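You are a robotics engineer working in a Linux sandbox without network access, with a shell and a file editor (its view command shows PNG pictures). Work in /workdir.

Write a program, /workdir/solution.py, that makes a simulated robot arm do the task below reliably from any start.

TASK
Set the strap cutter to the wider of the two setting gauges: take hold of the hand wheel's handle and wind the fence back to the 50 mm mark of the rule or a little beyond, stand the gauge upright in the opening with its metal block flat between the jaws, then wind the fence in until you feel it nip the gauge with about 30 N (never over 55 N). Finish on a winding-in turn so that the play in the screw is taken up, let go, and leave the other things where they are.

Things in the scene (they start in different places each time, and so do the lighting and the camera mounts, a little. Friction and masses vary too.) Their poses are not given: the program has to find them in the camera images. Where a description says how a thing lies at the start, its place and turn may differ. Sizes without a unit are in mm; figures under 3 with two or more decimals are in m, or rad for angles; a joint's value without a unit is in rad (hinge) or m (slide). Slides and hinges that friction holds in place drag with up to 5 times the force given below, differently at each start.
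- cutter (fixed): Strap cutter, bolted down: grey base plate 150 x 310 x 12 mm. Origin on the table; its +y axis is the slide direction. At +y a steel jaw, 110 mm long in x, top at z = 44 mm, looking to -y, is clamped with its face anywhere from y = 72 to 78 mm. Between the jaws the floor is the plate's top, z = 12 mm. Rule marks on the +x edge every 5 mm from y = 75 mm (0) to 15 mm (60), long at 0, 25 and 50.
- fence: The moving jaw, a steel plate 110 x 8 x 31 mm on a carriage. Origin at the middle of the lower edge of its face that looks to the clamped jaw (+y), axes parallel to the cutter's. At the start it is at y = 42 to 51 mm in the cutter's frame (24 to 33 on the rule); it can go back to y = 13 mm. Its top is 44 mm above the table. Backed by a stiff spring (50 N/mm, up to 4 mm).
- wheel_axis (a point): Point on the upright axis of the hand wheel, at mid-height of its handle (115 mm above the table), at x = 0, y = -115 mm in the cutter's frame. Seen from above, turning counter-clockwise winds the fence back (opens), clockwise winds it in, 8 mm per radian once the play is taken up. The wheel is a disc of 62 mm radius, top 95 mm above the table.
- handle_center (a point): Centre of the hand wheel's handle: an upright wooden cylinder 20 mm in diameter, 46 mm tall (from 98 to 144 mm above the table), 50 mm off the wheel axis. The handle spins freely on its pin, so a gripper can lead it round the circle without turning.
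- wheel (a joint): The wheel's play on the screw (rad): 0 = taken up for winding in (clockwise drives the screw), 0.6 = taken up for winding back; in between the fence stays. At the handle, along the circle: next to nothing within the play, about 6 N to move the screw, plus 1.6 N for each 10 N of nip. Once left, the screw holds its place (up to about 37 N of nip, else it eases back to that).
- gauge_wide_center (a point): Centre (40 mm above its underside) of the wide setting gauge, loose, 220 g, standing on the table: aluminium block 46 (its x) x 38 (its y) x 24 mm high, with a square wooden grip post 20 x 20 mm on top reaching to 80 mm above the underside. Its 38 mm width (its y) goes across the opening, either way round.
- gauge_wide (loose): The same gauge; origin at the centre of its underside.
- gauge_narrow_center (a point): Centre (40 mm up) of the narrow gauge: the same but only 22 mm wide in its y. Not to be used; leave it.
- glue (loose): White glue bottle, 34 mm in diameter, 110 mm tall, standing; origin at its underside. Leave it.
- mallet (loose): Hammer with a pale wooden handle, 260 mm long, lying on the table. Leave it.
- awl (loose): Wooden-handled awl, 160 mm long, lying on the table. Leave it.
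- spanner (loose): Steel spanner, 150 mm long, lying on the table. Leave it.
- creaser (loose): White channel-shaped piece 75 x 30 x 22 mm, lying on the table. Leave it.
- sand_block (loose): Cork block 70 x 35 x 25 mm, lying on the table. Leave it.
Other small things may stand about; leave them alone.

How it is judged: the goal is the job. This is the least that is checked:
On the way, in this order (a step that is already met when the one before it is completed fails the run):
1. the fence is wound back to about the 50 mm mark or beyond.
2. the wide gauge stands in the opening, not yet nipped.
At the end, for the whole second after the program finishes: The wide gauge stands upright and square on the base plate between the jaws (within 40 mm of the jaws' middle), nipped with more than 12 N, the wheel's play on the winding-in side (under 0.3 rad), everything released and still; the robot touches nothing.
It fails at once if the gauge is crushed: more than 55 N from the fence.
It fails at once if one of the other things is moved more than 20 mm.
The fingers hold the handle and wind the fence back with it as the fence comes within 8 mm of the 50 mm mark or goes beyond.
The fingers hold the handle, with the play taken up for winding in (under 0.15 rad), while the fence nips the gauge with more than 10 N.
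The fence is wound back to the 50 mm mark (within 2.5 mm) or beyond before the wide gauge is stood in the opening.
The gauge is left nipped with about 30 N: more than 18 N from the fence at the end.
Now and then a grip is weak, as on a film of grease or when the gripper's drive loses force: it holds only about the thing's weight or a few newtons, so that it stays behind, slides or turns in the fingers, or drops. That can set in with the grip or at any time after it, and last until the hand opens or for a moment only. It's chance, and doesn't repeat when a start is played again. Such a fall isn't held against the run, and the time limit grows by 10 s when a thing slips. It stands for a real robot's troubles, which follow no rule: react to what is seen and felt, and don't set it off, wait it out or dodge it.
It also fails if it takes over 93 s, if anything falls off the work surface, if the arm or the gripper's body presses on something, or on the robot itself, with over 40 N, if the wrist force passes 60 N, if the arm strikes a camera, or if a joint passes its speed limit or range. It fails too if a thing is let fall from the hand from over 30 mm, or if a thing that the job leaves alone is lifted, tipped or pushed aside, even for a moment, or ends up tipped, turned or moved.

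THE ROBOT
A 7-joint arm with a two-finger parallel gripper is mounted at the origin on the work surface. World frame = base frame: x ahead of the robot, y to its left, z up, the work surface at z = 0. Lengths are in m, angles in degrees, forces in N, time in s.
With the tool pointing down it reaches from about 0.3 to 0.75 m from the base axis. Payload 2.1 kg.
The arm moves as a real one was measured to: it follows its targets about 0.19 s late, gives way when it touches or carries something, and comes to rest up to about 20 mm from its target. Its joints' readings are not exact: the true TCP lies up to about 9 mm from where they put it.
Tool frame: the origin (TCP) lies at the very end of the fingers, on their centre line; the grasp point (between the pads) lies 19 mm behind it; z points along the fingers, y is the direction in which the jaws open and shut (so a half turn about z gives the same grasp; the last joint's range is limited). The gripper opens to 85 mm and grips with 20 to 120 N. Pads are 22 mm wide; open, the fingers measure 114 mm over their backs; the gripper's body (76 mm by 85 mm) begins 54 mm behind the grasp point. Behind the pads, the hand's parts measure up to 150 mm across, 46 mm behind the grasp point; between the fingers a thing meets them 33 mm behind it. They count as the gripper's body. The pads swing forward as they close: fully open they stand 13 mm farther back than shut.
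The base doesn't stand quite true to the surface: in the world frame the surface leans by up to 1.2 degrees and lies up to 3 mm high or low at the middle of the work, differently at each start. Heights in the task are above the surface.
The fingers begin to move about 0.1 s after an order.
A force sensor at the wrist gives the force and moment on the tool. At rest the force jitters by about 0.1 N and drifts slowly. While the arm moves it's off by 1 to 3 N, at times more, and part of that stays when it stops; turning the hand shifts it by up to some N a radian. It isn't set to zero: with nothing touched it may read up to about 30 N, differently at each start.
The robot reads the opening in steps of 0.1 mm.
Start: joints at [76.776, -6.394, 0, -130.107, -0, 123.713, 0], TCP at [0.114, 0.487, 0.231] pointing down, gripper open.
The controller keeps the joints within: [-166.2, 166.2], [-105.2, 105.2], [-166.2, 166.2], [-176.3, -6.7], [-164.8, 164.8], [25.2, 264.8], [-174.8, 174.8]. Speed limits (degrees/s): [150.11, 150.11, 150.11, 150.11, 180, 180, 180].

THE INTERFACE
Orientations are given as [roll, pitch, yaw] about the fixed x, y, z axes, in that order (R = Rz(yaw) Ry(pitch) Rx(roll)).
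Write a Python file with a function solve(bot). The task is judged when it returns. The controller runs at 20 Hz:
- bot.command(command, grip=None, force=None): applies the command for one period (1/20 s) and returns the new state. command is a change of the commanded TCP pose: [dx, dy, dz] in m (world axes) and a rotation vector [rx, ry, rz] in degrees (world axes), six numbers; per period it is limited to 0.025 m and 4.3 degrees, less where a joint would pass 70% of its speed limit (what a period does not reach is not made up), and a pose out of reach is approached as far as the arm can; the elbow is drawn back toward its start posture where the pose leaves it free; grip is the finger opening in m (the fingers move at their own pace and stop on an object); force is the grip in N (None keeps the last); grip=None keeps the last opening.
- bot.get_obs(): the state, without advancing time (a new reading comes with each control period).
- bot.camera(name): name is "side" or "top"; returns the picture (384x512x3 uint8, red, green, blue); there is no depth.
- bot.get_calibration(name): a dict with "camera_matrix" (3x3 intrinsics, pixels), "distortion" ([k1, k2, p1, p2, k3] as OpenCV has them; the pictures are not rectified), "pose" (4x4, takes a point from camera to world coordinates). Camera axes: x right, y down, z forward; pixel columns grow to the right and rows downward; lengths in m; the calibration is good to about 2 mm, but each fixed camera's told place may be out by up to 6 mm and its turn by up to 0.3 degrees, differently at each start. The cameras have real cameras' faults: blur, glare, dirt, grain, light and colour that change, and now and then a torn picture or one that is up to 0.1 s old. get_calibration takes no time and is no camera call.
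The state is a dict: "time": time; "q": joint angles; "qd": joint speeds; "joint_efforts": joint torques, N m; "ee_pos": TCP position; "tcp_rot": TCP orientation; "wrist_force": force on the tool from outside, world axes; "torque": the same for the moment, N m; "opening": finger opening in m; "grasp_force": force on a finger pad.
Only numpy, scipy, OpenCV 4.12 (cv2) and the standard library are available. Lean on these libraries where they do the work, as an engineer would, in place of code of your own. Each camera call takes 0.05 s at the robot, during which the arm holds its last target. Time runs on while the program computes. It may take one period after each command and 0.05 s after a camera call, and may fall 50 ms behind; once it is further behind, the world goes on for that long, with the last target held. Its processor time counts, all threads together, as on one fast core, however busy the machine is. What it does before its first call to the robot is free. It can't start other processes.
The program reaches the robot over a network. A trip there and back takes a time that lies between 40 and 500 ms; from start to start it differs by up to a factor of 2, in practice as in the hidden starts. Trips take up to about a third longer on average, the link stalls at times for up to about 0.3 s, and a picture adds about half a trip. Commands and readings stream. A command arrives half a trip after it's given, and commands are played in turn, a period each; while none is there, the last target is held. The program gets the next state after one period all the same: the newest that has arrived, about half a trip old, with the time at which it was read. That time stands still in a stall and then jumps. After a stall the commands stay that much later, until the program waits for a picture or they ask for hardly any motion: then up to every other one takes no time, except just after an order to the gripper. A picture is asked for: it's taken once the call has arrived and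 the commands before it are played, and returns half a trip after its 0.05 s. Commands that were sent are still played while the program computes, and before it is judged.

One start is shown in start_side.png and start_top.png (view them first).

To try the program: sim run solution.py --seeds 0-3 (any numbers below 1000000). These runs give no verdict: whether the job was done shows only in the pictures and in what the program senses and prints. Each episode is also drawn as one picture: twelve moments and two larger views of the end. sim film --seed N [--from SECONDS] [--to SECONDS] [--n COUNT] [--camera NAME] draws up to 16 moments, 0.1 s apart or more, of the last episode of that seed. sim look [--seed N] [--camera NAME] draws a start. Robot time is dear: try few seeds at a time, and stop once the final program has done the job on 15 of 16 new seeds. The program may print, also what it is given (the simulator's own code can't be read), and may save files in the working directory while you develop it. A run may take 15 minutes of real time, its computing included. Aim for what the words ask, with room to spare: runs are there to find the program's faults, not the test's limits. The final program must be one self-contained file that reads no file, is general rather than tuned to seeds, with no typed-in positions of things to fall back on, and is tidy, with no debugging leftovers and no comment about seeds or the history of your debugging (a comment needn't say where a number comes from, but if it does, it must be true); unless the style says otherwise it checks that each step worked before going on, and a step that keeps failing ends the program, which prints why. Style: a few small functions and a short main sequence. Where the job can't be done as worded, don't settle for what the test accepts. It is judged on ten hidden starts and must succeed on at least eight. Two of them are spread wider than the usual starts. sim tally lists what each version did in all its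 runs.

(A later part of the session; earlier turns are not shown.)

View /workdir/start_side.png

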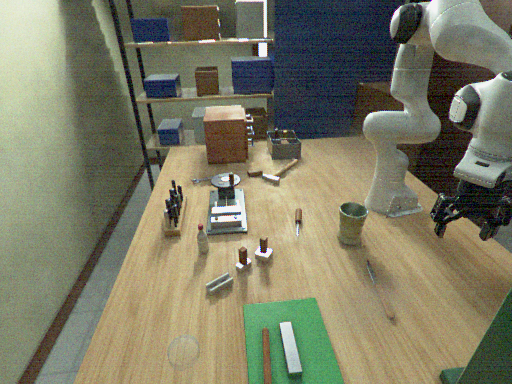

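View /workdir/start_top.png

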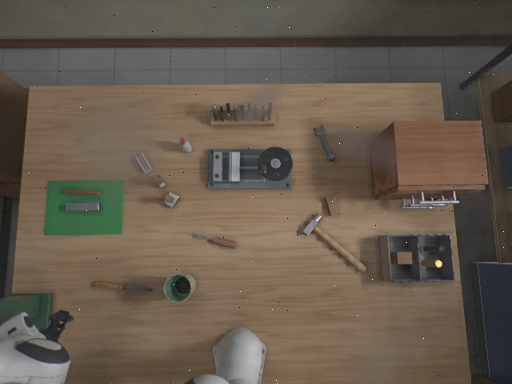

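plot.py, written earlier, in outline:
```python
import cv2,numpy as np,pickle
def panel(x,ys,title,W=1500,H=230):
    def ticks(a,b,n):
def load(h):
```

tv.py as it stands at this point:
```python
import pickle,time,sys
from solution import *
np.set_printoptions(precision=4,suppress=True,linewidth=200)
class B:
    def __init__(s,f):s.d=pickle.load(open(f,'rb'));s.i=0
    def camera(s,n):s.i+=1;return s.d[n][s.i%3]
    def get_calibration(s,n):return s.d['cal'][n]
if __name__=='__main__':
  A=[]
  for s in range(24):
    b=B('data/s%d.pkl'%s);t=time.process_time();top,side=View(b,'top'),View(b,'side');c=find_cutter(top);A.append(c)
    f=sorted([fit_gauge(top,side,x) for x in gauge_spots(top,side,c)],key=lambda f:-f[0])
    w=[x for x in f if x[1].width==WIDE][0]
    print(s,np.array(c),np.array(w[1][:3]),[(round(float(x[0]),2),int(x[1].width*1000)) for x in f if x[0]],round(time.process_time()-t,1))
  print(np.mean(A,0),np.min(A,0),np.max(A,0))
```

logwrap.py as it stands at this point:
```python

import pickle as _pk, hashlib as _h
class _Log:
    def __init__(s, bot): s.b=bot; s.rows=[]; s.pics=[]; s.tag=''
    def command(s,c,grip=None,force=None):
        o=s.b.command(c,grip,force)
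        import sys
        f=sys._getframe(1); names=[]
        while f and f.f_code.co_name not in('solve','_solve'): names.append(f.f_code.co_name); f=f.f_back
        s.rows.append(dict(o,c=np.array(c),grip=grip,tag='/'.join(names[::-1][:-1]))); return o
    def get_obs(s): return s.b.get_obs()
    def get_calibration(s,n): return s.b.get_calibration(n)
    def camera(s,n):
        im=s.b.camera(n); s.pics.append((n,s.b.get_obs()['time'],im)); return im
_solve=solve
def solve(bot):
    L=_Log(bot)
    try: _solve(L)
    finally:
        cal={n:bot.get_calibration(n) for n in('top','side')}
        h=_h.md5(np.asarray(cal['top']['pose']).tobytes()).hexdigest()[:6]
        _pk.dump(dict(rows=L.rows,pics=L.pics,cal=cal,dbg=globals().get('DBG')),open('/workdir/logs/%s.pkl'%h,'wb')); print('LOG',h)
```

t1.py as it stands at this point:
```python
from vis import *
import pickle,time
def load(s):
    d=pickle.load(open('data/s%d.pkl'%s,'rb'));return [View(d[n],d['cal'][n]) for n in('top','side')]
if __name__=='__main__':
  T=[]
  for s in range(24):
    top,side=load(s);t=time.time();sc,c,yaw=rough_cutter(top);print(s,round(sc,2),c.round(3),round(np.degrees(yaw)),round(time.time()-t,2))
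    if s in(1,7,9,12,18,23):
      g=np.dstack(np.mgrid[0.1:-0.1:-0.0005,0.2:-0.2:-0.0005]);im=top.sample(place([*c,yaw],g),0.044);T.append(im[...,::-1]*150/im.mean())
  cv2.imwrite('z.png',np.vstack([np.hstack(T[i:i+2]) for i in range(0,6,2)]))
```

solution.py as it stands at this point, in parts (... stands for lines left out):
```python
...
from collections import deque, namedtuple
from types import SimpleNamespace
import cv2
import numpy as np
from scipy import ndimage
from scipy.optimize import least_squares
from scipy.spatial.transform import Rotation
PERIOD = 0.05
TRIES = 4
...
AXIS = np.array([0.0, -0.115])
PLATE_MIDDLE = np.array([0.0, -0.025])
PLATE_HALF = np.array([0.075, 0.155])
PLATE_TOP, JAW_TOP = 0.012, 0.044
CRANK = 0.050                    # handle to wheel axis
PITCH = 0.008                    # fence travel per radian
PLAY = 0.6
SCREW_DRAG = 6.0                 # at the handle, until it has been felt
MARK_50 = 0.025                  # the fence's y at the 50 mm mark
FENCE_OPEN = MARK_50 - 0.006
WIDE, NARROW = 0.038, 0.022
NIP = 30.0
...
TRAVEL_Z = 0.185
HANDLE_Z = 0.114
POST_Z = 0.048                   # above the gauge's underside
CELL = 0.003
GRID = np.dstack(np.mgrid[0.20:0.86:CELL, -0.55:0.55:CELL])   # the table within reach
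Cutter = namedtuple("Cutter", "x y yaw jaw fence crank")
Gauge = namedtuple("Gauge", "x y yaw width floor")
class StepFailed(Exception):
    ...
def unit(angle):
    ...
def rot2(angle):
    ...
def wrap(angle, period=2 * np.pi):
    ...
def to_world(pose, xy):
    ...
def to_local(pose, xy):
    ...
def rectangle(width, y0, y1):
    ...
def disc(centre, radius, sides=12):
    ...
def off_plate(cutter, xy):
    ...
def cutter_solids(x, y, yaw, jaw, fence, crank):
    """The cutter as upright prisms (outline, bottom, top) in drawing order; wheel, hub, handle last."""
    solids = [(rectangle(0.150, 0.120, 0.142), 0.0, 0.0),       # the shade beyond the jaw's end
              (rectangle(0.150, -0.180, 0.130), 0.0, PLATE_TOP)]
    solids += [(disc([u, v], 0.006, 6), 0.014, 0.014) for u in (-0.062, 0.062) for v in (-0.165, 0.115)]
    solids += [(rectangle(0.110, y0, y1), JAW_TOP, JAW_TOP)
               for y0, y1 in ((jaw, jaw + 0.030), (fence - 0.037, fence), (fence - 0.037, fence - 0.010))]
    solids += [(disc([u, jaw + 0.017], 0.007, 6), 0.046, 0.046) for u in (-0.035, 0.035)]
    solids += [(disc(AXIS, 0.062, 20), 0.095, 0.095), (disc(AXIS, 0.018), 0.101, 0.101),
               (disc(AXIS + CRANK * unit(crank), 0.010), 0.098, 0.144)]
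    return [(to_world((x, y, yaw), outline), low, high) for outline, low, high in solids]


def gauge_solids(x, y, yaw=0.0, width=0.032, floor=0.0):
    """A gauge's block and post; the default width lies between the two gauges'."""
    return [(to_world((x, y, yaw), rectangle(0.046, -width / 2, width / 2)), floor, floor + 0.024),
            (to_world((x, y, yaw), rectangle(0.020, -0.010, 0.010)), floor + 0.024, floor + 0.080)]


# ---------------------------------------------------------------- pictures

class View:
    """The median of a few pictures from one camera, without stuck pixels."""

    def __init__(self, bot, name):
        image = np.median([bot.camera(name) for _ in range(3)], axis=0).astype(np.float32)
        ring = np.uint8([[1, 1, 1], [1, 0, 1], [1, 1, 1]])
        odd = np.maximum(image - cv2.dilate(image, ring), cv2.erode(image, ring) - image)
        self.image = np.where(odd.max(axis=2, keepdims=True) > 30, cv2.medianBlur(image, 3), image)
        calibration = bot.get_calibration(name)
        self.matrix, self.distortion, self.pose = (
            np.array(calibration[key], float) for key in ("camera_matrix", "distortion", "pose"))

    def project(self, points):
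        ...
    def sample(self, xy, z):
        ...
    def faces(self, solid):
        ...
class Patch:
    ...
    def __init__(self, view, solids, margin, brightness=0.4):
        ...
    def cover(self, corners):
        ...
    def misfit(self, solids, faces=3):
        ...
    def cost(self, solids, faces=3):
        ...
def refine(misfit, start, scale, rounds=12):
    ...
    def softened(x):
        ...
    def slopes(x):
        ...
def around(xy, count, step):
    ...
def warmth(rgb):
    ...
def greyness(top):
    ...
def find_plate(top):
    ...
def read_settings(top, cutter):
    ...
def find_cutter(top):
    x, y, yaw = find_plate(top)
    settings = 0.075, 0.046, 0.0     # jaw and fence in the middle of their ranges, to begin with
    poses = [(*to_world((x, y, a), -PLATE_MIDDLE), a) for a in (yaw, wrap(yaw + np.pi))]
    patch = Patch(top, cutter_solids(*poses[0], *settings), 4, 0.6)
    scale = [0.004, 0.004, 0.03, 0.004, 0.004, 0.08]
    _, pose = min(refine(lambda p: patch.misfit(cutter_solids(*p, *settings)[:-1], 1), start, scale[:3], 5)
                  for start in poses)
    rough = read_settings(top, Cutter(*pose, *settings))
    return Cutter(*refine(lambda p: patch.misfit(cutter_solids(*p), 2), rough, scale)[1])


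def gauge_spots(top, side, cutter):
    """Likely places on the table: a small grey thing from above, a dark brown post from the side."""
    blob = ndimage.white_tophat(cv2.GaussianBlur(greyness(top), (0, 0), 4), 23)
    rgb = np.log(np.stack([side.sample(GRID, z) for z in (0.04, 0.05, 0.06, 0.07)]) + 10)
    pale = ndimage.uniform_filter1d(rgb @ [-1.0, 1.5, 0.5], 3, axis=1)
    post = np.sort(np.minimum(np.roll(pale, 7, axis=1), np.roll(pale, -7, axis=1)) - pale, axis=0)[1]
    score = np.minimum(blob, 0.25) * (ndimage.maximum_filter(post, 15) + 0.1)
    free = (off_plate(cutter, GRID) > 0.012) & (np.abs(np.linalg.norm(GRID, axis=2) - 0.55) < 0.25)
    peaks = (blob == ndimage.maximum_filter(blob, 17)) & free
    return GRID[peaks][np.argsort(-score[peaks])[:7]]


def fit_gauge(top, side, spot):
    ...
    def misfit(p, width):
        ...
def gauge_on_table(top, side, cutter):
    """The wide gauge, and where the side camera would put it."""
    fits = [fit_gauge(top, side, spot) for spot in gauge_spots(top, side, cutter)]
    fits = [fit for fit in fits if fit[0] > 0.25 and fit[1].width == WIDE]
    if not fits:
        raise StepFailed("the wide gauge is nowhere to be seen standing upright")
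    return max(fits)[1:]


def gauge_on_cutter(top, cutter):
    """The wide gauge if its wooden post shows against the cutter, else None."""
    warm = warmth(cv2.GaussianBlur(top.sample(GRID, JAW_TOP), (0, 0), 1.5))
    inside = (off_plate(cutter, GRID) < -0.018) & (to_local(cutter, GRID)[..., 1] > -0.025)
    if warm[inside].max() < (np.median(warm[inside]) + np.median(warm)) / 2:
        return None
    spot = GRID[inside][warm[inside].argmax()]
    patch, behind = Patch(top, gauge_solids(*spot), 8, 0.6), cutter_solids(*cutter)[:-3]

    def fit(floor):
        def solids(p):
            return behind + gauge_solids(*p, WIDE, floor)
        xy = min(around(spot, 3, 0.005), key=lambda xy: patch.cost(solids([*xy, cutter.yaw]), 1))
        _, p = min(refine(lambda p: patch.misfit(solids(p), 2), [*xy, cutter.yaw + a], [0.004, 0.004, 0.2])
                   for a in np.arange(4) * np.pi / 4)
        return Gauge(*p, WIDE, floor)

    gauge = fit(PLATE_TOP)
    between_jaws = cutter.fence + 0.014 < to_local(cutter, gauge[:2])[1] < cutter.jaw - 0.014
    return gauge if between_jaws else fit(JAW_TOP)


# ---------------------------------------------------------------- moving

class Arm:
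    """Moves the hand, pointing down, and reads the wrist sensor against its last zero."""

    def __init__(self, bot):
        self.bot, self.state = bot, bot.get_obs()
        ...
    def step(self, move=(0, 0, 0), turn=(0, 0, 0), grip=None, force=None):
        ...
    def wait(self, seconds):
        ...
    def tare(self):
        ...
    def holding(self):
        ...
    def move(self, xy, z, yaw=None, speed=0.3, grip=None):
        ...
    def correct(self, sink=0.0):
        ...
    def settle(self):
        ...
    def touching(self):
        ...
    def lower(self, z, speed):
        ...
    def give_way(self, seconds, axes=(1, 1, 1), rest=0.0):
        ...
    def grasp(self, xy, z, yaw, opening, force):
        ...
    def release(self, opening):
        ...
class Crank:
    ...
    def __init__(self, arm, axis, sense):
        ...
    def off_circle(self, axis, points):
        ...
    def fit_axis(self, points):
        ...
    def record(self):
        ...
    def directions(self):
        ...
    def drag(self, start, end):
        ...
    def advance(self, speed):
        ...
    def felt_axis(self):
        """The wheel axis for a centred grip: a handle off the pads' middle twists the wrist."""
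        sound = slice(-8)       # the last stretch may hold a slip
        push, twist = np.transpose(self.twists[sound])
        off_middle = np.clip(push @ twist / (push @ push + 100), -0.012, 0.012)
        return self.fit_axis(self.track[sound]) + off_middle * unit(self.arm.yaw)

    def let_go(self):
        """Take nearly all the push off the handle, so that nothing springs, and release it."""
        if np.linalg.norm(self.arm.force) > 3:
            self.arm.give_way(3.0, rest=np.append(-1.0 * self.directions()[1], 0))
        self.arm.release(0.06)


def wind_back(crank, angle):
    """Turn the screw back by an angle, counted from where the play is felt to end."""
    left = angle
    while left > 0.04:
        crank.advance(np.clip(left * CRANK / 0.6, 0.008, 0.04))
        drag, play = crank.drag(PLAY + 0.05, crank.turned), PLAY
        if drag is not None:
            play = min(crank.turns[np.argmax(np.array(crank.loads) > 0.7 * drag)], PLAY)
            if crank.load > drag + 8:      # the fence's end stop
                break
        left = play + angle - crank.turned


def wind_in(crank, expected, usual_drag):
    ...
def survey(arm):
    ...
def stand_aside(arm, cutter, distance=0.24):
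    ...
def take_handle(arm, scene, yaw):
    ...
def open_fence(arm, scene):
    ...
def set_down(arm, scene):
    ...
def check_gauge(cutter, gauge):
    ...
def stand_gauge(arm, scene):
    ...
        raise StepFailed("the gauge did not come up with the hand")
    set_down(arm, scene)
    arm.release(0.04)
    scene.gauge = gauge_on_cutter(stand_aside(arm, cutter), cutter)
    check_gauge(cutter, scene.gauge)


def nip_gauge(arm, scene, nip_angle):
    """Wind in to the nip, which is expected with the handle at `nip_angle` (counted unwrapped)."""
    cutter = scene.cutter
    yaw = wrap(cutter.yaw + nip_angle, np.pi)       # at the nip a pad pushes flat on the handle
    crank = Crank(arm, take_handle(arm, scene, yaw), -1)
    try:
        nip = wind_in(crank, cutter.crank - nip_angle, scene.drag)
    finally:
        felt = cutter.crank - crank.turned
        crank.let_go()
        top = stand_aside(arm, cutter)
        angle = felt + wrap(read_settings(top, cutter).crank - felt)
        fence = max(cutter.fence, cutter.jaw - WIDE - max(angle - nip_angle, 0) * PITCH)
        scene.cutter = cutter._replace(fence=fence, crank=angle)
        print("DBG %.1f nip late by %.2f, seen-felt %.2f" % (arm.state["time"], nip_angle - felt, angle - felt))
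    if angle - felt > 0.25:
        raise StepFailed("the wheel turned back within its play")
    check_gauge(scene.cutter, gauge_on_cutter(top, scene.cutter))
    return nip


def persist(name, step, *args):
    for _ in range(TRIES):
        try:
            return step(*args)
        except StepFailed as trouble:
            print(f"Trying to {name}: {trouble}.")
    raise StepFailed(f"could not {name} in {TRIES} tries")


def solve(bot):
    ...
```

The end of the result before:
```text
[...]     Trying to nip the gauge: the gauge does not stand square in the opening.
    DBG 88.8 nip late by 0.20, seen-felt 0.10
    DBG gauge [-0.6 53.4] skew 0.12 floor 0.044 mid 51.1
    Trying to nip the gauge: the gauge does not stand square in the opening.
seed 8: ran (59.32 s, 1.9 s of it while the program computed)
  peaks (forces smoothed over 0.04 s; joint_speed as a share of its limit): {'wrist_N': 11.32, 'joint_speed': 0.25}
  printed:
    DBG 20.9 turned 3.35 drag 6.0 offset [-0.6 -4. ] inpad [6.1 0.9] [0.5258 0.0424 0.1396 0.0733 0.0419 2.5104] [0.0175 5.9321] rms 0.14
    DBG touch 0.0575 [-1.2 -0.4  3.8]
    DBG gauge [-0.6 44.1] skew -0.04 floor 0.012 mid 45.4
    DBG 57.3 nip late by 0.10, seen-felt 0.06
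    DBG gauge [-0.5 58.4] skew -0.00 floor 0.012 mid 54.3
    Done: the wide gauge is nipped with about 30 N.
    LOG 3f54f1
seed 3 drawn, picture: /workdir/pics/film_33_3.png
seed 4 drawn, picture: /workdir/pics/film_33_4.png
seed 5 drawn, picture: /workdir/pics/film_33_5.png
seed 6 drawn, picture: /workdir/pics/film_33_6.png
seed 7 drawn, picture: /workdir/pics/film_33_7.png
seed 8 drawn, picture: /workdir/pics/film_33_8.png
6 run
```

```bash
cd /workdir; cat > p3.py <<'E'
from solution import *
from plot import load
import sys
np.set_printoptions(precision=1,suppress=True)
class B:
    def __init__(s,d,k):s.d=d;s.k=k-1
    def camera(s,n):s.k+=1;assert s.d['pics'][s.k][0]==n;return s.d['pics'][s.k][2]
    def get_calibration(s,n):return s.d['cal'][n]
if __name__=='__main__':
 rows=[]
 for h in sys.argv[1:]:
  d,r=load(h);tag=r['tag'];V=[View(B(d,k),'top') for k in range(0,len(d['pics']),3) if d['pics'][k][0]=='top'];c=find_cutter(V[0])
  print(h,'seen',[round(float(read_settings(v,c).crank),2) for v in V],[round(float(read_settings(v,c).fence*1000),1) for v in V])
  for name in('wind_back','wind_in'):
    I=np.flatnonzero([name in x for x in tag]);P=r['ee_pos'][I,:2];x=least_squares(lambda c:np.linalg.norm(P-c,axis=1)-.05,P.mean(0)).x
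    j=[i for i in range(I[-1],len(tag)) if 'release' in tag[i]][0]
    print('  ',name,[round(float((np.arctan2(*(p-x)[::-1])-c.yaw)%(2*np.pi)),2) for p in(P[0],P[-1],r['ee_pos'][j,:2])],x*1000)
  j=[i for i in range(len(tag)) if 'stand_gauge/release' in tag[i]][-1];j=[i for i in range(j) if 'set_down' in tag[i]][-1]
  print('   placed',((r['ee_pos'][j,:2]-x)@rot2(c.yaw)+AXIS)*1000,r['tcp_rot'][j])
  g=np.dstack(np.mgrid[0.09:-0.09:-0.0008,0.15:-0.2:-0.0008]);ims=[v.sample(to_world(c,g),.04)[...,::-1] for v in (V+[V[-1]])[:4]];rows.append(np.hstack(ims)*135/ims[0].mean())
 cv2.imwrite('z.png',np.clip(np.vstack(rows),0,255).astype('uint8'))
E
python3 p3.py 1bbc08 51be46 baa4c7 3f54f1
```

View /workdir/z.png

```text
1bbc08 seen [1.94, 5.85, 5.84] [47.0, 18.9, 18.8]
   wind_back [1.68, 5.76, 5.82] [ 666.5 -217.5]
   wind_in [5.81, 2.68, 2.71] [ 678.4 -215.5]
   placed [ 1.7 46.7] [179.9  -0.1  12.9]
51be46 seen [2.5, 5.69, 5.7] [44.1, 19.6, 19.7]
   wind_back [2.22, 5.73, 5.74] [ 588.1 -136. ]
   wind_in [5.72, 3.17, 3.2] [ 589.6 -136.7]
   placed [ 2.4 46.8] [-179.9   -0.2  -11.5]
baa4c7 seen [2.21, 5.86, 5.86, 2.78] [44.0, 18.4, 18.3, 37.7]
   wind_back [2.03, 5.73, 5.85] [ 550.1 -214. ]
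   wind_in [5.85, 2.71, 2.73] [ 557.4 -216.2]
   placed [-2.5 47.3] [-179.8   -0.1  -11.2]
3f54f1 seen [2.52, 5.93, 5.94, 3.07] [41.9, 17.5, 17.3, 36.1]
   wind_back [2.41, 5.77, 5.93] [535.  -76.3]
   wind_in [5.92, 2.99, 3.01] [545. -75.]
   placed [-2.7 45.8] [-179.9   -0.2    7.8]
```

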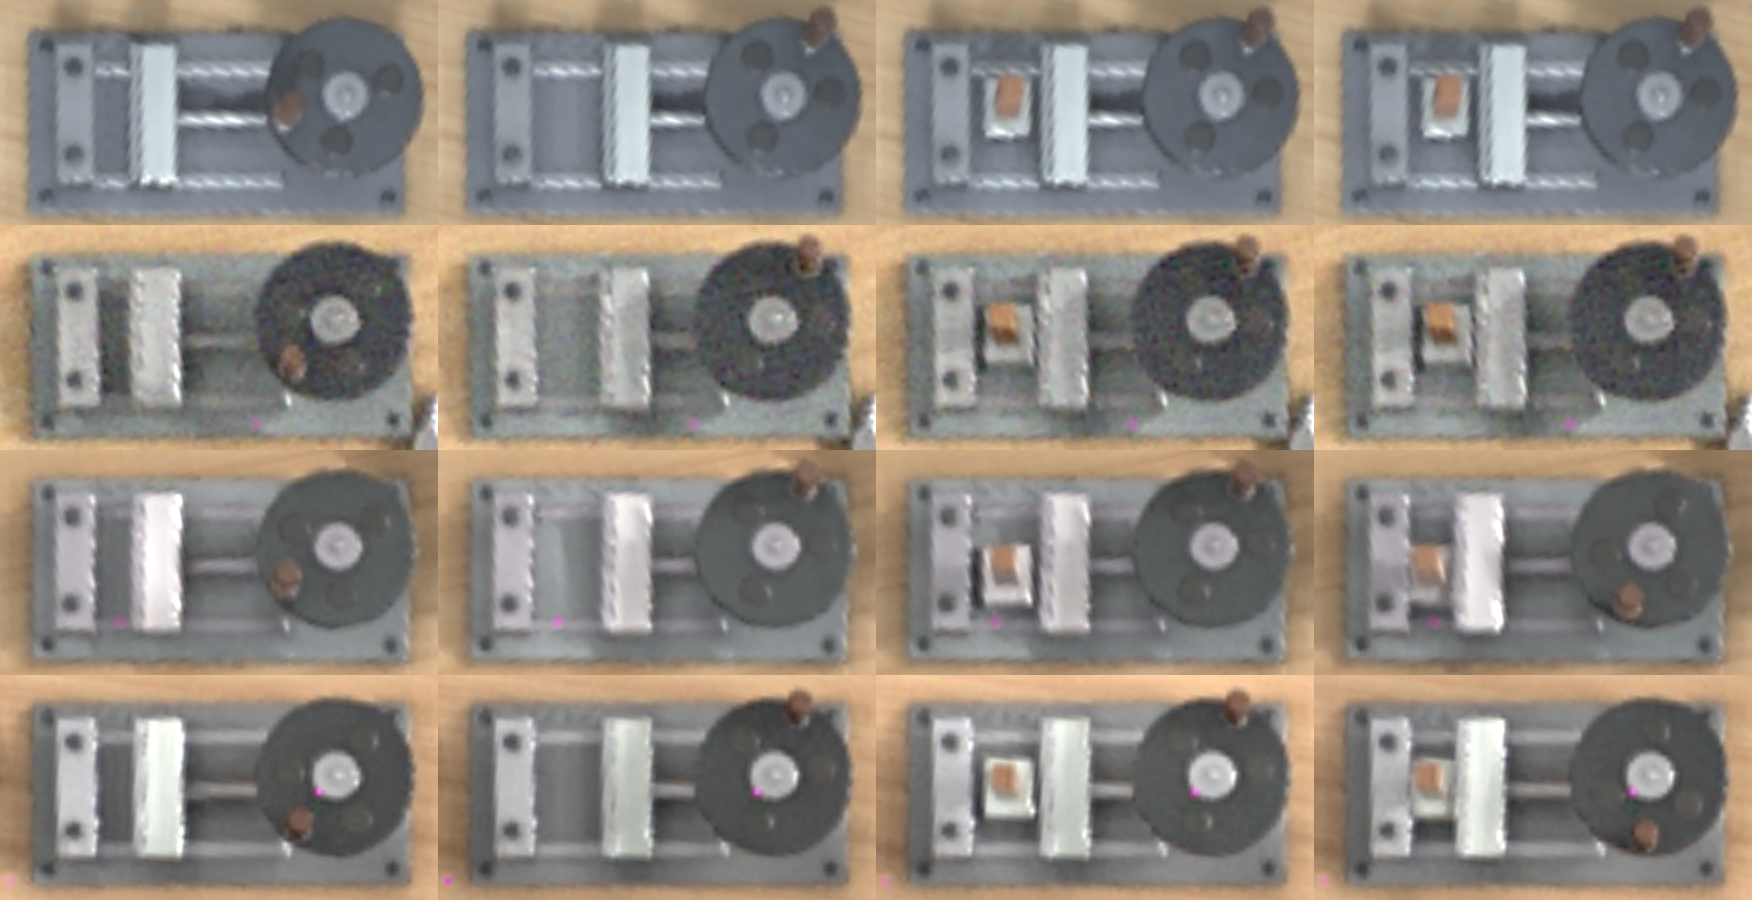

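```bash
cd /workdir; cat > ed.py <<'E'
s=open('solution.py').read()
def rep(a,b):
    global s
    assert s.count(a)==1,(s.count(a),a)
    s=s.replace(a,b)
def between(a,b,new):
    global s
    i=s.index(a);j=s.index(b,i);s=s[:i]+new+s[j:]
def save(): open('solution.py','w').write(s)
E
python3 - <<'E'
from ed import *
between("    solids += [(rectangle(0.110, y0, y1)","    solids += [(disc(AXIS, 0.062",'''    solids += [(rectangle(0.110, y + y0, y + y1), JAW_TOP, JAW_TOP)     # as they look from above
               for y, y0, y1 in ((jaw, -0.002, 0.028), (fence, -0.038, -0.001), (fence, -0.038, -0.011))]
    solids += [(disc([u, jaw + 0.015], 0.007, 6), 0.046, 0.046) for u in (-0.035, 0.035)]
''')
rep("settings = 0.075, 0.046, 0.0","settings = 0.075, 0.0465, 0.0")
between("def gauge_on_cutter(","# ---------------------------------------------------------------- moving",'''def post_on_cutter(top, cutter, floor):
    """The middle of the wooden post's patch against the grey cutter, if there is one."""
    warm = warmth(cv2.GaussianBlur(top.sample(GRID, floor + 0.052), (0, 0), 1.2))
    inside = (off_plate(cutter, GRID) < -0.02) & (to_local(cutter, GRID)[..., 1] > -0.025)
    wood, warm = np.median(warm) - np.median(warm[inside]), (warm - np.median(warm[inside])) * inside
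    if warm.max() < 0.45 * wood:
        return None
    blobs, _ = ndimage.label(warm > 0.4 * warm.max())
    post = blobs == blobs.flat[warm.argmax()]
    return np.average(GRID[post], axis=0, weights=warm[post])


def gauge_on_cutter(top, cutter):
    """The wide gauge, standing between the jaws or on top of them, else None."""
    for floor in (PLATE_TOP, JAW_TOP):
        xy = post_on_cutter(top, cutter, floor)
        if xy is None:
            return None
        if cutter.fence + 0.014 < to_local(cutter, xy)[1] < cutter.jaw - 0.014:
            break
    patch, behind = Patch(top, gauge_solids(*xy, floor=floor), 4, 0.6), cutter_solids(*cutter)[:-3]

    def misfit(p):
        return np.append(patch.misfit(behind + gauge_solids(*p, WIDE, floor), 2), 100 * (p[:2] - xy))

    _, p = min(refine(misfit, [*xy, cutter.yaw + a], [0.004, 0.004, 0.2]) for a in np.arange(4) * np.pi / 4)
    return Gauge(*p, WIDE, floor)


''')
between("def nip_gauge(","def persist(",'''def nip_gauge(arm, scene, nip_angle):
    """Wind in to the nip, which is expected with the handle at `nip_angle` (counted unwrapped)."""
    cutter = scene.cutter
    yaw = wrap(cutter.yaw + nip_angle, np.pi)       # at the nip a pad pushes flat on the handle
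    crank = Crank(arm, take_handle(arm, scene, yaw), -1)
    try:
        nip = wind_in(crank, cutter.crank - nip_angle, scene.drag)
        print("DBG %.1f nip late by %.2f" % (arm.state["time"], crank.turned - cutter.crank + nip_angle))
        if crank.ease_off() > 0.12:
            raise StepFailed("the wheel turned back within its play")
    except StepFailed:
        crank.let_go()
        felt, seen = cutter.crank - crank.turned, read_settings(stand_aside(arm, cutter), cutter).crank
        scene.cutter = cutter._replace(crank=felt + wrap(seen - felt))
        raise
    crank.let_go()
    return nip


''')
between("    def let_go(self):","def wind_back(",'''    def ease_off(self):
        """Take nearly all the push off the handle, so that nothing springs. Returns the angle lost."""
        start, ahead = self.arm.position[:2], self.directions()[1]
        if np.linalg.norm(self.arm.force) > 3:
            self.arm.give_way(3.0, rest=np.append(-1.0 * ahead, 0))
        return (start - self.arm.position[:2]) @ ahead / CRANK

    def let_go(self):
        self.ease_off()
        self.arm.release(0.06)


''')
save()
s=open('logwrap.py').read()
s=s.replace("        s.rows.append(","        if o['time']>91.5 and not s.tag: s.tag='x'; _dump(s,s.b)\n        s.rows.append(")
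s=s.replace("    finally:\n","    finally: _dump(L,bot)\ndef _dump(L,bot):\n    if 1:\n")
open('logwrap.py','w').write(s)
E
cat > p4.py <<'E'
from p3 import *
import solution as S
ref=S.refine
for h in sys.argv[1:]:
  d,r=load(h);V=[View(B(d,k),'top') for k in range(0,len(d['pics']),3) if d['pics'][k][0]=='top'];c0=find_cutter(V[0]);c=read_settings(V[1],c0)
  for i,v in enumerate(V):
    cc=c0 if i==0 else c if i<3 else read_settings(v,c);L=[]
    S.refine=lambda *a:(L.append(ref(*a)),L[-1])[1];g=gauge_on_cutter(v,cc);S.refine=ref
    if g:print(h,i,to_local(c,g[:2])*1000,'post',to_local(c,post_on_cutter(v,c,.012))*1000,'mid %.1f skew %.2f'%((cc.jaw+cc.fence)*500,wrap(g.yaw-c.yaw,np.pi)),g.floor,['%.2f@%.2f'%(x[0]/min(L)[0],wrap(x[1][2]-c.yaw,np.pi)) for x in L])
E
python3 p4.py 1bbc08 51be46 baa4c7 3f54f1; cat solution.py logwrap.py > exp.py; sim run exp.py --seeds 9-14 | grep -v drawn
```

```text
1bbc08 2 [ 5.2 45.3] post [ 8.8 44.4] mid 48.3 skew 0.05 0.012 ['1.03@-0.02', '1.00@0.05', '1.27@1.48', '1.06@-0.03']
51be46 2 [ 4.3 44.1] post [ 7.  45.5] mid 47.3 skew 0.01 0.012 ['1.00@0.01', '1.29@0.85', '1.22@-1.39', '1.00@0.03']
baa4c7 2 [-8.3 45.9] post [-2.4 47.3] mid 48.2 skew 0.03 0.012 ['1.05@0.03', '1.00@0.04', '1.30@-1.42', '1.00@0.03']
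baa4c7 3 [-5.8 58. ] post [-3.1 58.1] mid 57.7 skew 1.56 0.012 ['1.06@-0.05', '1.15@0.96', '1.00@1.56', '1.08@-0.48']
3f54f1 2 [ 0.  44.2] post [ 3.8 45.5] mid 46.8 skew -0.02 0.012 ['1.00@0.00', '1.04@0.04', '1.42@-1.34', '1.00@-0.02']
3f54f1 3 [ 0.4 58.8] post [ 4.5 56.5] mid 56.1 skew 0.00 0.012 ['1.00@0.00', '1.17@0.89', '1.03@-1.49', '1.11@-0.75']
seed 9: ran (55.33 s, 1.48 s of it while the program computed)
  peaks (forces smoothed over 0.04 s; joint_speed as a share of its limit): {'wrist_N': 10.93, 'joint_speed': 0.35}
  printed:
    DBG 18.3 turned 3.29 drag 6.2 offset [-5.9 -9.6] inpad [-1.8 -0.3] [ 0.4891 -0.0782  0.1388  0.0774  0.0438  2.6795] [0.0195 5.8318] rms 0.09
    DBG touch 0.0613 [-0.6 -0.1  4.1]
    DBG gauge [ 7.4 45.2] skew -0.07 floor 0.012 mid 48.4
    DBG 50.8 nip late by 0.07
    Done: the wide gauge is nipped with about 29 N.
    LOG 81ed94
seed 10: ran (58.09 s, 1.64 s of it while the program computed)
  peaks (forces smoothed over 0.04 s; joint_speed as a share of its limit): {'wrist_N': 11.12, 'joint_speed': 0.35}
  printed:
    DBG 19.0 turned 3.88 drag 6.1 offset [-1.9 -8.1] inpad [ 2.4 -0.4] [ 0.6284 -0.1419 -0.1761  0.0768  0.0456  1.9857] [0.0196 5.8822] rms 0.10
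    DBG touch 0.0535 [-0.5 -0.1  4.1]
    DBG gauge [ 1.5 46.3] skew -0.02 floor 0.012 mid 48.2
    DBG 53.7 nip late by 0.03
    Done: the wide gauge is nipped with about 30 N.
    LOG 54b852
seed 11: ran (58.12 s, 2.9 s of it while the program computed)
  peaks (forces smoothed over 0.04 s; joint_speed as a share of its limit): {'wrist_N': 11.24, 'joint_speed': 0.44}
  printed:
    Trying to find the cutter and the gauge: the wide gauge is nowhere to be seen standing upright.
    DBG 20.7 turned 3.84 drag 6.4 offset [ 4.9 -6.9] inpad [ 0.4 -0.1] [ 0.6083 -0.0972 -0.239   0.0731  0.0493  2.0645] [0.0197 5.8496] rms 0.12
    DBG touch 0.0638 [-1.   0.4  4.2]
    DBG gauge [-3.8 45.6] skew 0.00 floor 0.012 mid 46.4
    DBG 53.8 nip late by 0.06
    Done: the wide gauge is nipped with about 30 N.
    LOG f351be
seed 12: ran (58.6 s, 1.53 s of it while the program computed)
  peaks (forces smoothed over 0.04 s; joint_speed as a share of its limit): {'wrist_N': 10.91, 'joint_speed': 0.35}
  printed:
    DBG 19.1 turned 4.11 drag 6.4 offset [ -3.2 -10.8] inpad [ 1.  -0.2] [ 0.6375 -0.0683 -0.1676  0.0769  0.048   1.9166] [0.0194 5.9409] rms 0.11
    DBG touch 0.0607 [-0.9  0.3  3.6]
    DBG gauge [ 6.5 48.3] skew -0.03 floor 0.012 mid 48.1
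    DBG 54.5 nip late by 0.08
    Done: the wide gauge is nipped with about 30 N.
    LOG 14fa49
seed 13: ran (56.37 s, 1.8 s of it while the program computed)
  peaks (forces smoothed over 0.04 s; joint_speed as a share of its limit): {'wrist_N': 11.32, 'joint_speed': 0.3}
  printed:
    DBG 19.1 turned 3.95 drag 6.2 offset [-8.2 -9.5] inpad [ 4.  -0.4] [ 0.4941 -0.0574 -0.115   0.0763  0.0497  2.0407] [0.019  5.8837] rms 0.16
    DBG touch 0.045 [0.3 0.1 4.1]
    DBG gauge [ 6.  47.3] skew -0.01 floor 0.012 mid 47.6
    DBG 52.7 nip late by 0.01
    Done: the wide gauge is nipped with about 31 N.
    LOG a63052
seed 14: ran (57.46 s, 1.44 s of it while the program computed)
  peaks (forces smoothed over 0.04 s; joint_speed as a share of its limit): {'wrist_N': 10.87, 'joint_speed': 0.31}
  printed:
    DBG 19.7 turned 3.67 drag 6.2 offset [  1.3 -14.3] inpad [0.6 0.1] [0.6515 0.0187 0.1801 0.077  0.0452 2.4186] [0.0192 5.9314] rms 0.12
    DBG touch 0.0614 [-0.5 -0.2  3.8]
    DBG gauge [-1.9 46.9] skew -0.03 floor 0.012 mid 48.1
    DBG 53.7 nip late by 0.09
    Done: the wide gauge is nipped with about 30 N.
    LOG 7b27f2
6 run
```

```bash
cd /workdir; cat > p5.py <<'E'
from p3 import *
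np.set_printoptions(precision=3)
d,r=load('f351be');out=[]
for k in(0,6):
    top,side=View(B(d,k),'top'),View(B(d,k+3),'side');c=find_cutter(top)
    for x in gauge_spots(top,side,c):
        f=fit_gauge(top,side,x);print(k,x,round(f[0],2),np.array(f[1]),f[2] and np.array(f[2]))
    out.append(np.hstack([cv2.resize(d['pics'][k+i][2][170:260,120:210,::-1],None,fx=3,fy=3) for i in range(3)]+[cv2.resize(d['pics'][k+3+i][2][220:310,250:340,::-1],None,fx=3,fy=3) for i in range(3)]))
cv2.imwrite('z.png',np.vstack(out))
E
python3 p5.py
```

View /workdir/z.png

```text
0 [0.359 0.254] 0.55 [0.374 0.251 2.787 0.022 0.   ] [0.389 0.257]
0 [0.569 0.527] 0.0 [0.561 0.537 0.023 0.    0.   ] None
0 [ 0.518 -0.328] 0.19 [ 0.515 -0.332  0.932  0.038  0.   ] [ 0.554 -0.302]
0 [ 0.371 -0.232] 0.0 [ 0.368 -0.23   2.636  0.     0.   ] None
0 [0.476 0.368] 0.24 [0.492 0.382 2.354 0.038 0.   ] [0.507 0.358]
0 [0.2   0.365] 0.0 [0.208 0.361 1.72  0.    0.   ] None
0 [0.539 0.455] 0.0 [ 0.56   0.437 -0.013  0.     0.   ] None
6 [0.389 0.245] 0.48 [0.374 0.251 2.774 0.022 0.   ] [0.389 0.259]
6 [0.494 0.341] 0.57 [0.493 0.353 2.308 0.038 0.   ] [0.507 0.357]
6 [0.566 0.527] 0.0 [0.567 0.544 1.6   0.    0.   ] None
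6 [ 0.383 -0.235] 0.0 [ 0.369 -0.231  2.589  0.     0.   ] None
6 [0.254 0.494] 0.11 [0.25  0.464 1.542 0.038 0.   ] [0.244 0.46 ]
6 [0.716 0.164] 0.0 [0.705 0.157 0.955 0.    0.   ] None
6 [0.539 0.455] 0.0 [0.561 0.436 0.007 0.    0.   ] None
```

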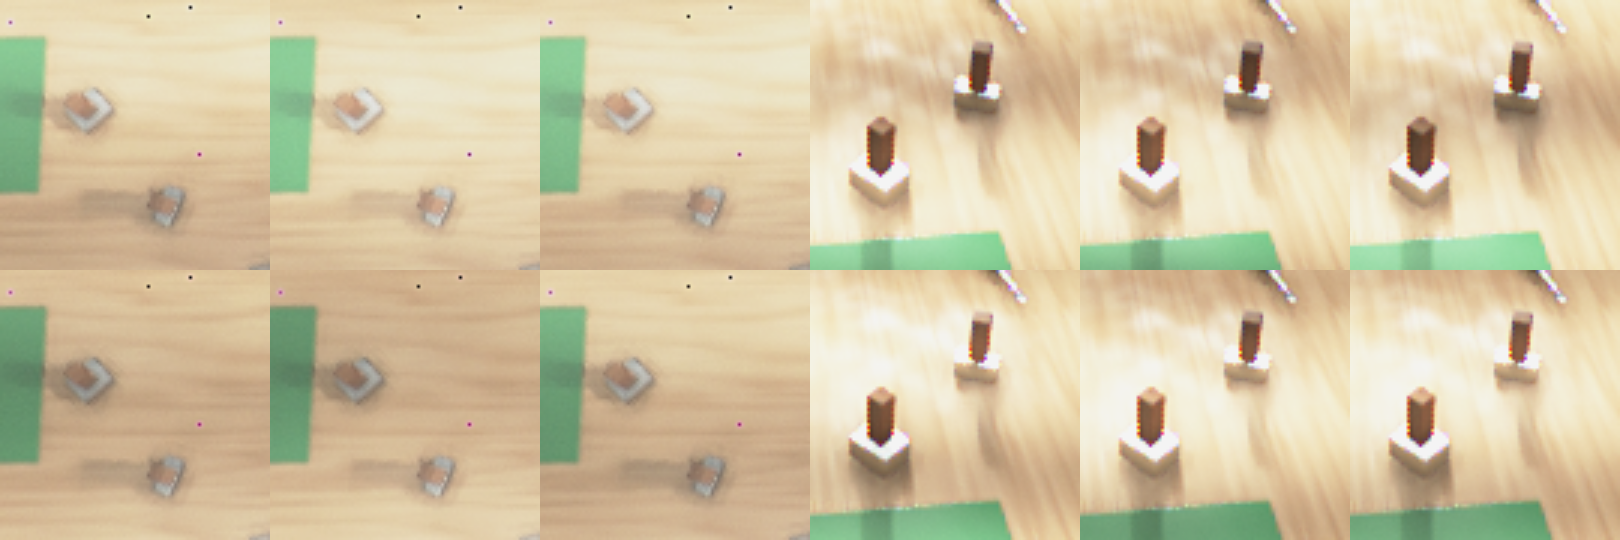

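```bash
cd /workdir; python3 - <<'E'
from ed import *
rep('''        self.image = np.where(odd.max(axis=2, keepdims=True) > 30, cv2.medianBlur(image, 3), image)
''','''        image = np.where(odd.max(axis=2, keepdims=True) > 30, cv2.medianBlur(image, 3), image)
        red, green, blue = cv2.split(cv2.blur(image, (5, 5)))
        foreign = cv2.dilate(np.uint8(green > 1.15 * np.maximum(red, blue) + 3), ring, iterations=3)
        self.image = cv2.inpaint(np.uint8(image), foreign, 2, cv2.INPAINT_TELEA).astype(np.float32)
''')
rep("without stuck pixels.","with stuck pixels and green things painted out.")
rep("    blob = ndimage.white_tophat(cv2.GaussianBlur(greyness(top), (0, 0), 4), 23)\n","    blob = cv2.GaussianBlur(ndimage.white_tophat(cv2.GaussianBlur(greyness(top), (0, 0), 3), 23), (0, 0), 5)\n")
rep("np.minimum(blob, 0.25)","np.minimum(blob, 0.18)")
rep("fit[0] > 0.25 and","fit[0] > 0.3 and")
rep('''    _, p = min(refine(misfit, [*xy, cutter.yaw + a], [0.004, 0.004, 0.2]) for a in np.arange(4) * np.pi / 4)
''','''    fits = [refine(misfit, [*xy, cutter.yaw + a], [0.004, 0.004, 0.2]) for a in np.arange(4) * np.pi / 4]
    # A block close to a jaw merges with it, so a crosswise fit has to be clearly the better one.
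    _, p = min(fits, key=lambda fit: fit[0] * (1 + 0.1 * np.sin(fit[1][2] - cutter.yaw) ** 2))
''')
save()
E
cat > t5.py <<'E'
from tv import *
import glob,hashlib,os
from multiprocessing import Pool
class F:
    def __init__(s,cal,t,sd):s.cal=cal;s.f={'top':t,'side':sd};s.i=0
    def camera(s,n):s.i+=1;return s.f[n][s.i%len(s.f[n])]
    def get_calibration(s,n):return s.cal[n]
def one(s):
    cv2.setNumThreads(1)
    d=pickle.load(open('data/s%d.pkl'%s,'rb'));sets=[(d['top'],d['side'])]+[([a],[b]) for a,b in zip(d['top'],d['side'])]
    f='logs/%s.pkl'%hashlib.md5(np.asarray(d['cal']['top']['pose']).tobytes()).hexdigest()[:6]
    if os.path.exists(f):p=[x[2] for x in pickle.load(open(f,'rb'))['pics']];sets.append((p[:3],p[3:6]))
    o='%d'%s;ref=None
    for t,sd in sets:
        b=F(d['cal'],t,sd);t0=time.process_time();top,side=View(b,'top'),View(b,'side');c=find_cutter(top)
        w=sorted([x for x in[fit_gauge(top,side,x) for x in gauge_spots(top,side,c)] if x[1].width==WIDE],key=lambda x:-x[0])
        if not w:o+=' | NONE';continue
        v=np.r_[w[0][1][:3],c];ref=v if ref is None else ref;e=v-ref
        other=max([x[0] for x in w if np.hypot(*(np.array(x[1][:2])-ref[:2]))>.01]+[0])
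        o+=' | %.2f/%.2f %.0fmm %.2f c%.1f'%(w[0][0],other,np.hypot(*e[:2])*1e3,wrap(e[2],np.pi),abs(e[3:]*[1e3,1e3,160,1e3,1e3,50]).max())
    return o+' t%.1f'%(time.process_time()-t0)
print('\n'.join(Pool(4).map(one,range(24))))
E
OPENBLAS_NUM_THREADS=1 python3 t5.py; python3 p4.py 81ed94 54b852 f351be 14fa49 a63052 7b27f2
```

```text
0 | 0.62/0.00 0mm 0.00 c0.0 | 0.62/0.15 0mm 0.00 c0.2 | 0.62/0.00 0mm -0.00 c0.1 | 0.62/0.15 0mm 0.00 c0.1 | 0.15/0.15 294mm -0.00 c0.0 t1.1
1 | 0.73/0.00 0mm 0.00 c0.0 | 0.73/0.08 0mm 0.00 c0.0 | 0.73/0.08 0mm 0.00 c0.1 | 0.73/0.00 0mm 0.00 c0.0 | 0.73/0.08 0mm 0.00 c0.2 t1.1
2 | 0.61/0.09 0mm 0.00 c0.0 | 0.58/0.09 1mm 0.02 c0.3 | 0.58/0.08 0mm -0.00 c0.4 | 0.59/0.00 0mm -0.01 c0.3 | 0.62/0.10 0mm 0.00 c0.8 t1.1
3 | 0.50/0.00 0mm 0.00 c0.0 | 0.49/0.00 0mm 0.00 c0.1 | 0.50/0.00 0mm 0.00 c0.0 | 0.50/0.00 0mm 0.00 c0.1 t1.2
4 | 0.58/0.00 0mm 0.00 c0.0 | 0.52/0.00 0mm -0.00 c0.3 | 0.55/0.00 0mm 0.00 c0.0 | 0.54/0.00 0mm 0.00 c0.1 | 0.59/0.00 0mm 0.00 c0.2 t1.1
5 | 0.48/0.07 0mm 0.00 c0.0 | 0.48/0.06 0mm -0.00 c0.0 | 0.49/0.07 0mm 0.00 c0.1 | 0.48/0.00 0mm -0.00 c0.0 t1.2
6 | 0.37/0.10 0mm 0.00 c0.0 | 0.37/0.00 0mm 0.00 c0.7 | 0.34/0.00 1mm -0.00 c0.9 | 0.34/0.00 0mm -0.00 c0.9 t1.0
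7 | 0.55/0.00 0mm 0.00 c0.0 | 0.55/0.00 0mm 0.00 c0.3 | 0.55/0.08 0mm -0.00 c0.2 | 0.55/0.00 0mm -0.00 c0.3 t1.1
8 | 0.48/0.00 0mm 0.00 c0.0 | 0.48/0.00 0mm 0.00 c1.1 | 0.48/0.00 0mm -0.00 c0.9 | 0.48/0.00 0mm -0.00 c0.3 | 0.48/0.00 0mm 0.00 c0.1 t1.0
9 | 0.68/0.11 0mm 0.00 c0.0 | 0.65/0.12 0mm 0.00 c0.6 | 0.65/0.12 0mm 0.00 c0.9 | 0.64/0.10 0mm 0.01 c0.6 | 0.67/0.06 0mm -0.00 c0.2 t1.2
10 | 0.50/0.00 0mm 0.00 c0.0 | 0.50/0.00 0mm -0.01 c0.1 | 0.50/0.00 0mm 0.00 c0.0 | 0.49/0.00 0mm 0.00 c0.2 | 0.51/0.00 0mm -0.01 c0.4 t1.0
11 | 0.64/0.00 0mm 0.00 c0.0 | 0.64/0.09 0mm -0.00 c0.8 | 0.65/0.00 0mm -0.00 c0.2 | 0.64/0.15 0mm -0.00 c0.4 | 0.55/0.19 1mm -0.01 c0.8 t1.2
12 | 0.62/0.00 0mm 0.00 c0.0 | 0.62/0.06 0mm -0.00 c0.0 | 0.62/0.00 0mm 0.00 c0.0 | 0.63/0.00 0mm -0.00 c0.1 | 0.62/0.10 0mm 0.00 c0.2 t1.3
13 | 0.52/0.03 0mm 0.00 c0.0 | 0.51/0.00 0mm -0.00 c0.5 | 0.49/0.03 0mm 0.00 c0.3 | 0.50/0.00 1mm 0.01 c5.6 | 0.52/0.00 0mm 0.01 c0.1 t1.1
14 | 0.40/0.12 0mm 0.00 c0.0 | 0.39/0.09 0mm -0.00 c0.5 | 0.40/0.13 0mm -0.00 c0.1 | 0.40/0.00 0mm 0.00 c0.4 | 0.40/0.12 0mm 0.00 c0.5 t1.1
15 | 0.61/0.00 0mm 0.00 c0.0 | 0.61/0.00 0mm 0.00 c0.1 | 0.61/0.00 0mm 0.00 c0.1 | 0.61/0.00 0mm -0.00 c0.1 t1.2
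16 | 0.57/0.07 0mm 0.00 c0.0 | 0.55/0.08 0mm 0.00 c0.2 | 0.57/0.07 0mm 0.01 c1.1 | 0.54/0.07 0mm 0.01 c1.2 t1.1
17 | 0.66/0.09 0mm 0.00 c0.0 | 0.64/0.00 0mm 0.00 c0.1 | 0.63/0.00 0mm -0.00 c0.1 | 0.64/0.00 0mm -0.00 c0.1 t1.0
18 | 0.71/0.00 0mm 0.00 c0.0 | 0.71/0.00 0mm -0.00 c0.0 | 0.70/0.17 0mm 0.00 c0.1 | 0.71/0.04 0mm 0.00 c0.0 t1.1
19 | 0.50/0.00 0mm 0.00 c0.0 | 0.50/0.06 0mm -0.00 c0.3 | 0.50/0.15 0mm -0.00 c0.8 | 0.50/0.00 0mm 0.00 c0.5 t1.0
20 | 0.63/0.10 0mm 0.00 c0.0 | 0.63/0.09 0mm -0.00 c0.2 | 0.63/0.00 0mm -0.00 c0.3 | 0.62/0.11 0mm -0.00 c1.8 t1.2
21 | 0.40/0.07 0mm 0.00 c0.0 | 0.35/0.06 0mm 0.00 c0.0 | 0.36/0.07 0mm 0.00 c0.1 | 0.35/0.11 0mm 0.00 c0.1 t1.3
22 | 0.61/0.00 0mm 0.00 c0.0 | 0.61/0.00 0mm 0.00 c0.1 | 0.61/0.00 0mm 0.00 c0.1 | 0.61/0.00 0mm -0.00 c0.1 t1.2
23 | 0.63/0.00 0mm 0.00 c0.0 | 0.63/0.00 0mm 0.00 c0.1 | 0.63/0.00 0mm 0.00 c0.1 | 0.63/0.11 0mm 0.00 c0.1 t1.0
81ed94 2 [ 7.4 45.2] post [11.4 45.6] mid 48.4 skew -0.07 0.012 ['1.03@-0.08', '1.21@0.49', '1.20@-1.53', '1.00@-0.07']
54b852 2 [ 1.5 46.3] post [ 7.2 46.6] mid 48.2 skew -0.02 0.012 ['1.09@0.03', '1.30@0.92', '1.19@-1.56', '1.00@-0.02']
f351be 3 [-3.8 44.9] post [-0.9 46. ] mid 45.6 skew 0.00 0.012 ['1.00@0.00', '1.35@0.66', '1.28@-1.44', '1.28@-1.44']
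14fa49 2 [ 6.5 48.3] post [ 8.9 49. ] mid 48.1 skew -0.03 0.012 ['1.00@-0.03', '1.42@0.74', '1.33@-1.42', '1.00@-0.03']
a63052 2 [ 6.  47.3] post [ 8.4 48.4] mid 47.6 skew -0.01 0.012 ['1.00@-0.01', '1.27@0.80', '1.30@-1.50', '1.00@-0.01']
7b27f2 2 [-1.9 46.9] post [ 2.6 48.7] mid 48.1 skew -0.03 0.012 ['1.00@-0.04', '1.00@-0.03', '1.14@-1.48', '1.00@-0.03']
```

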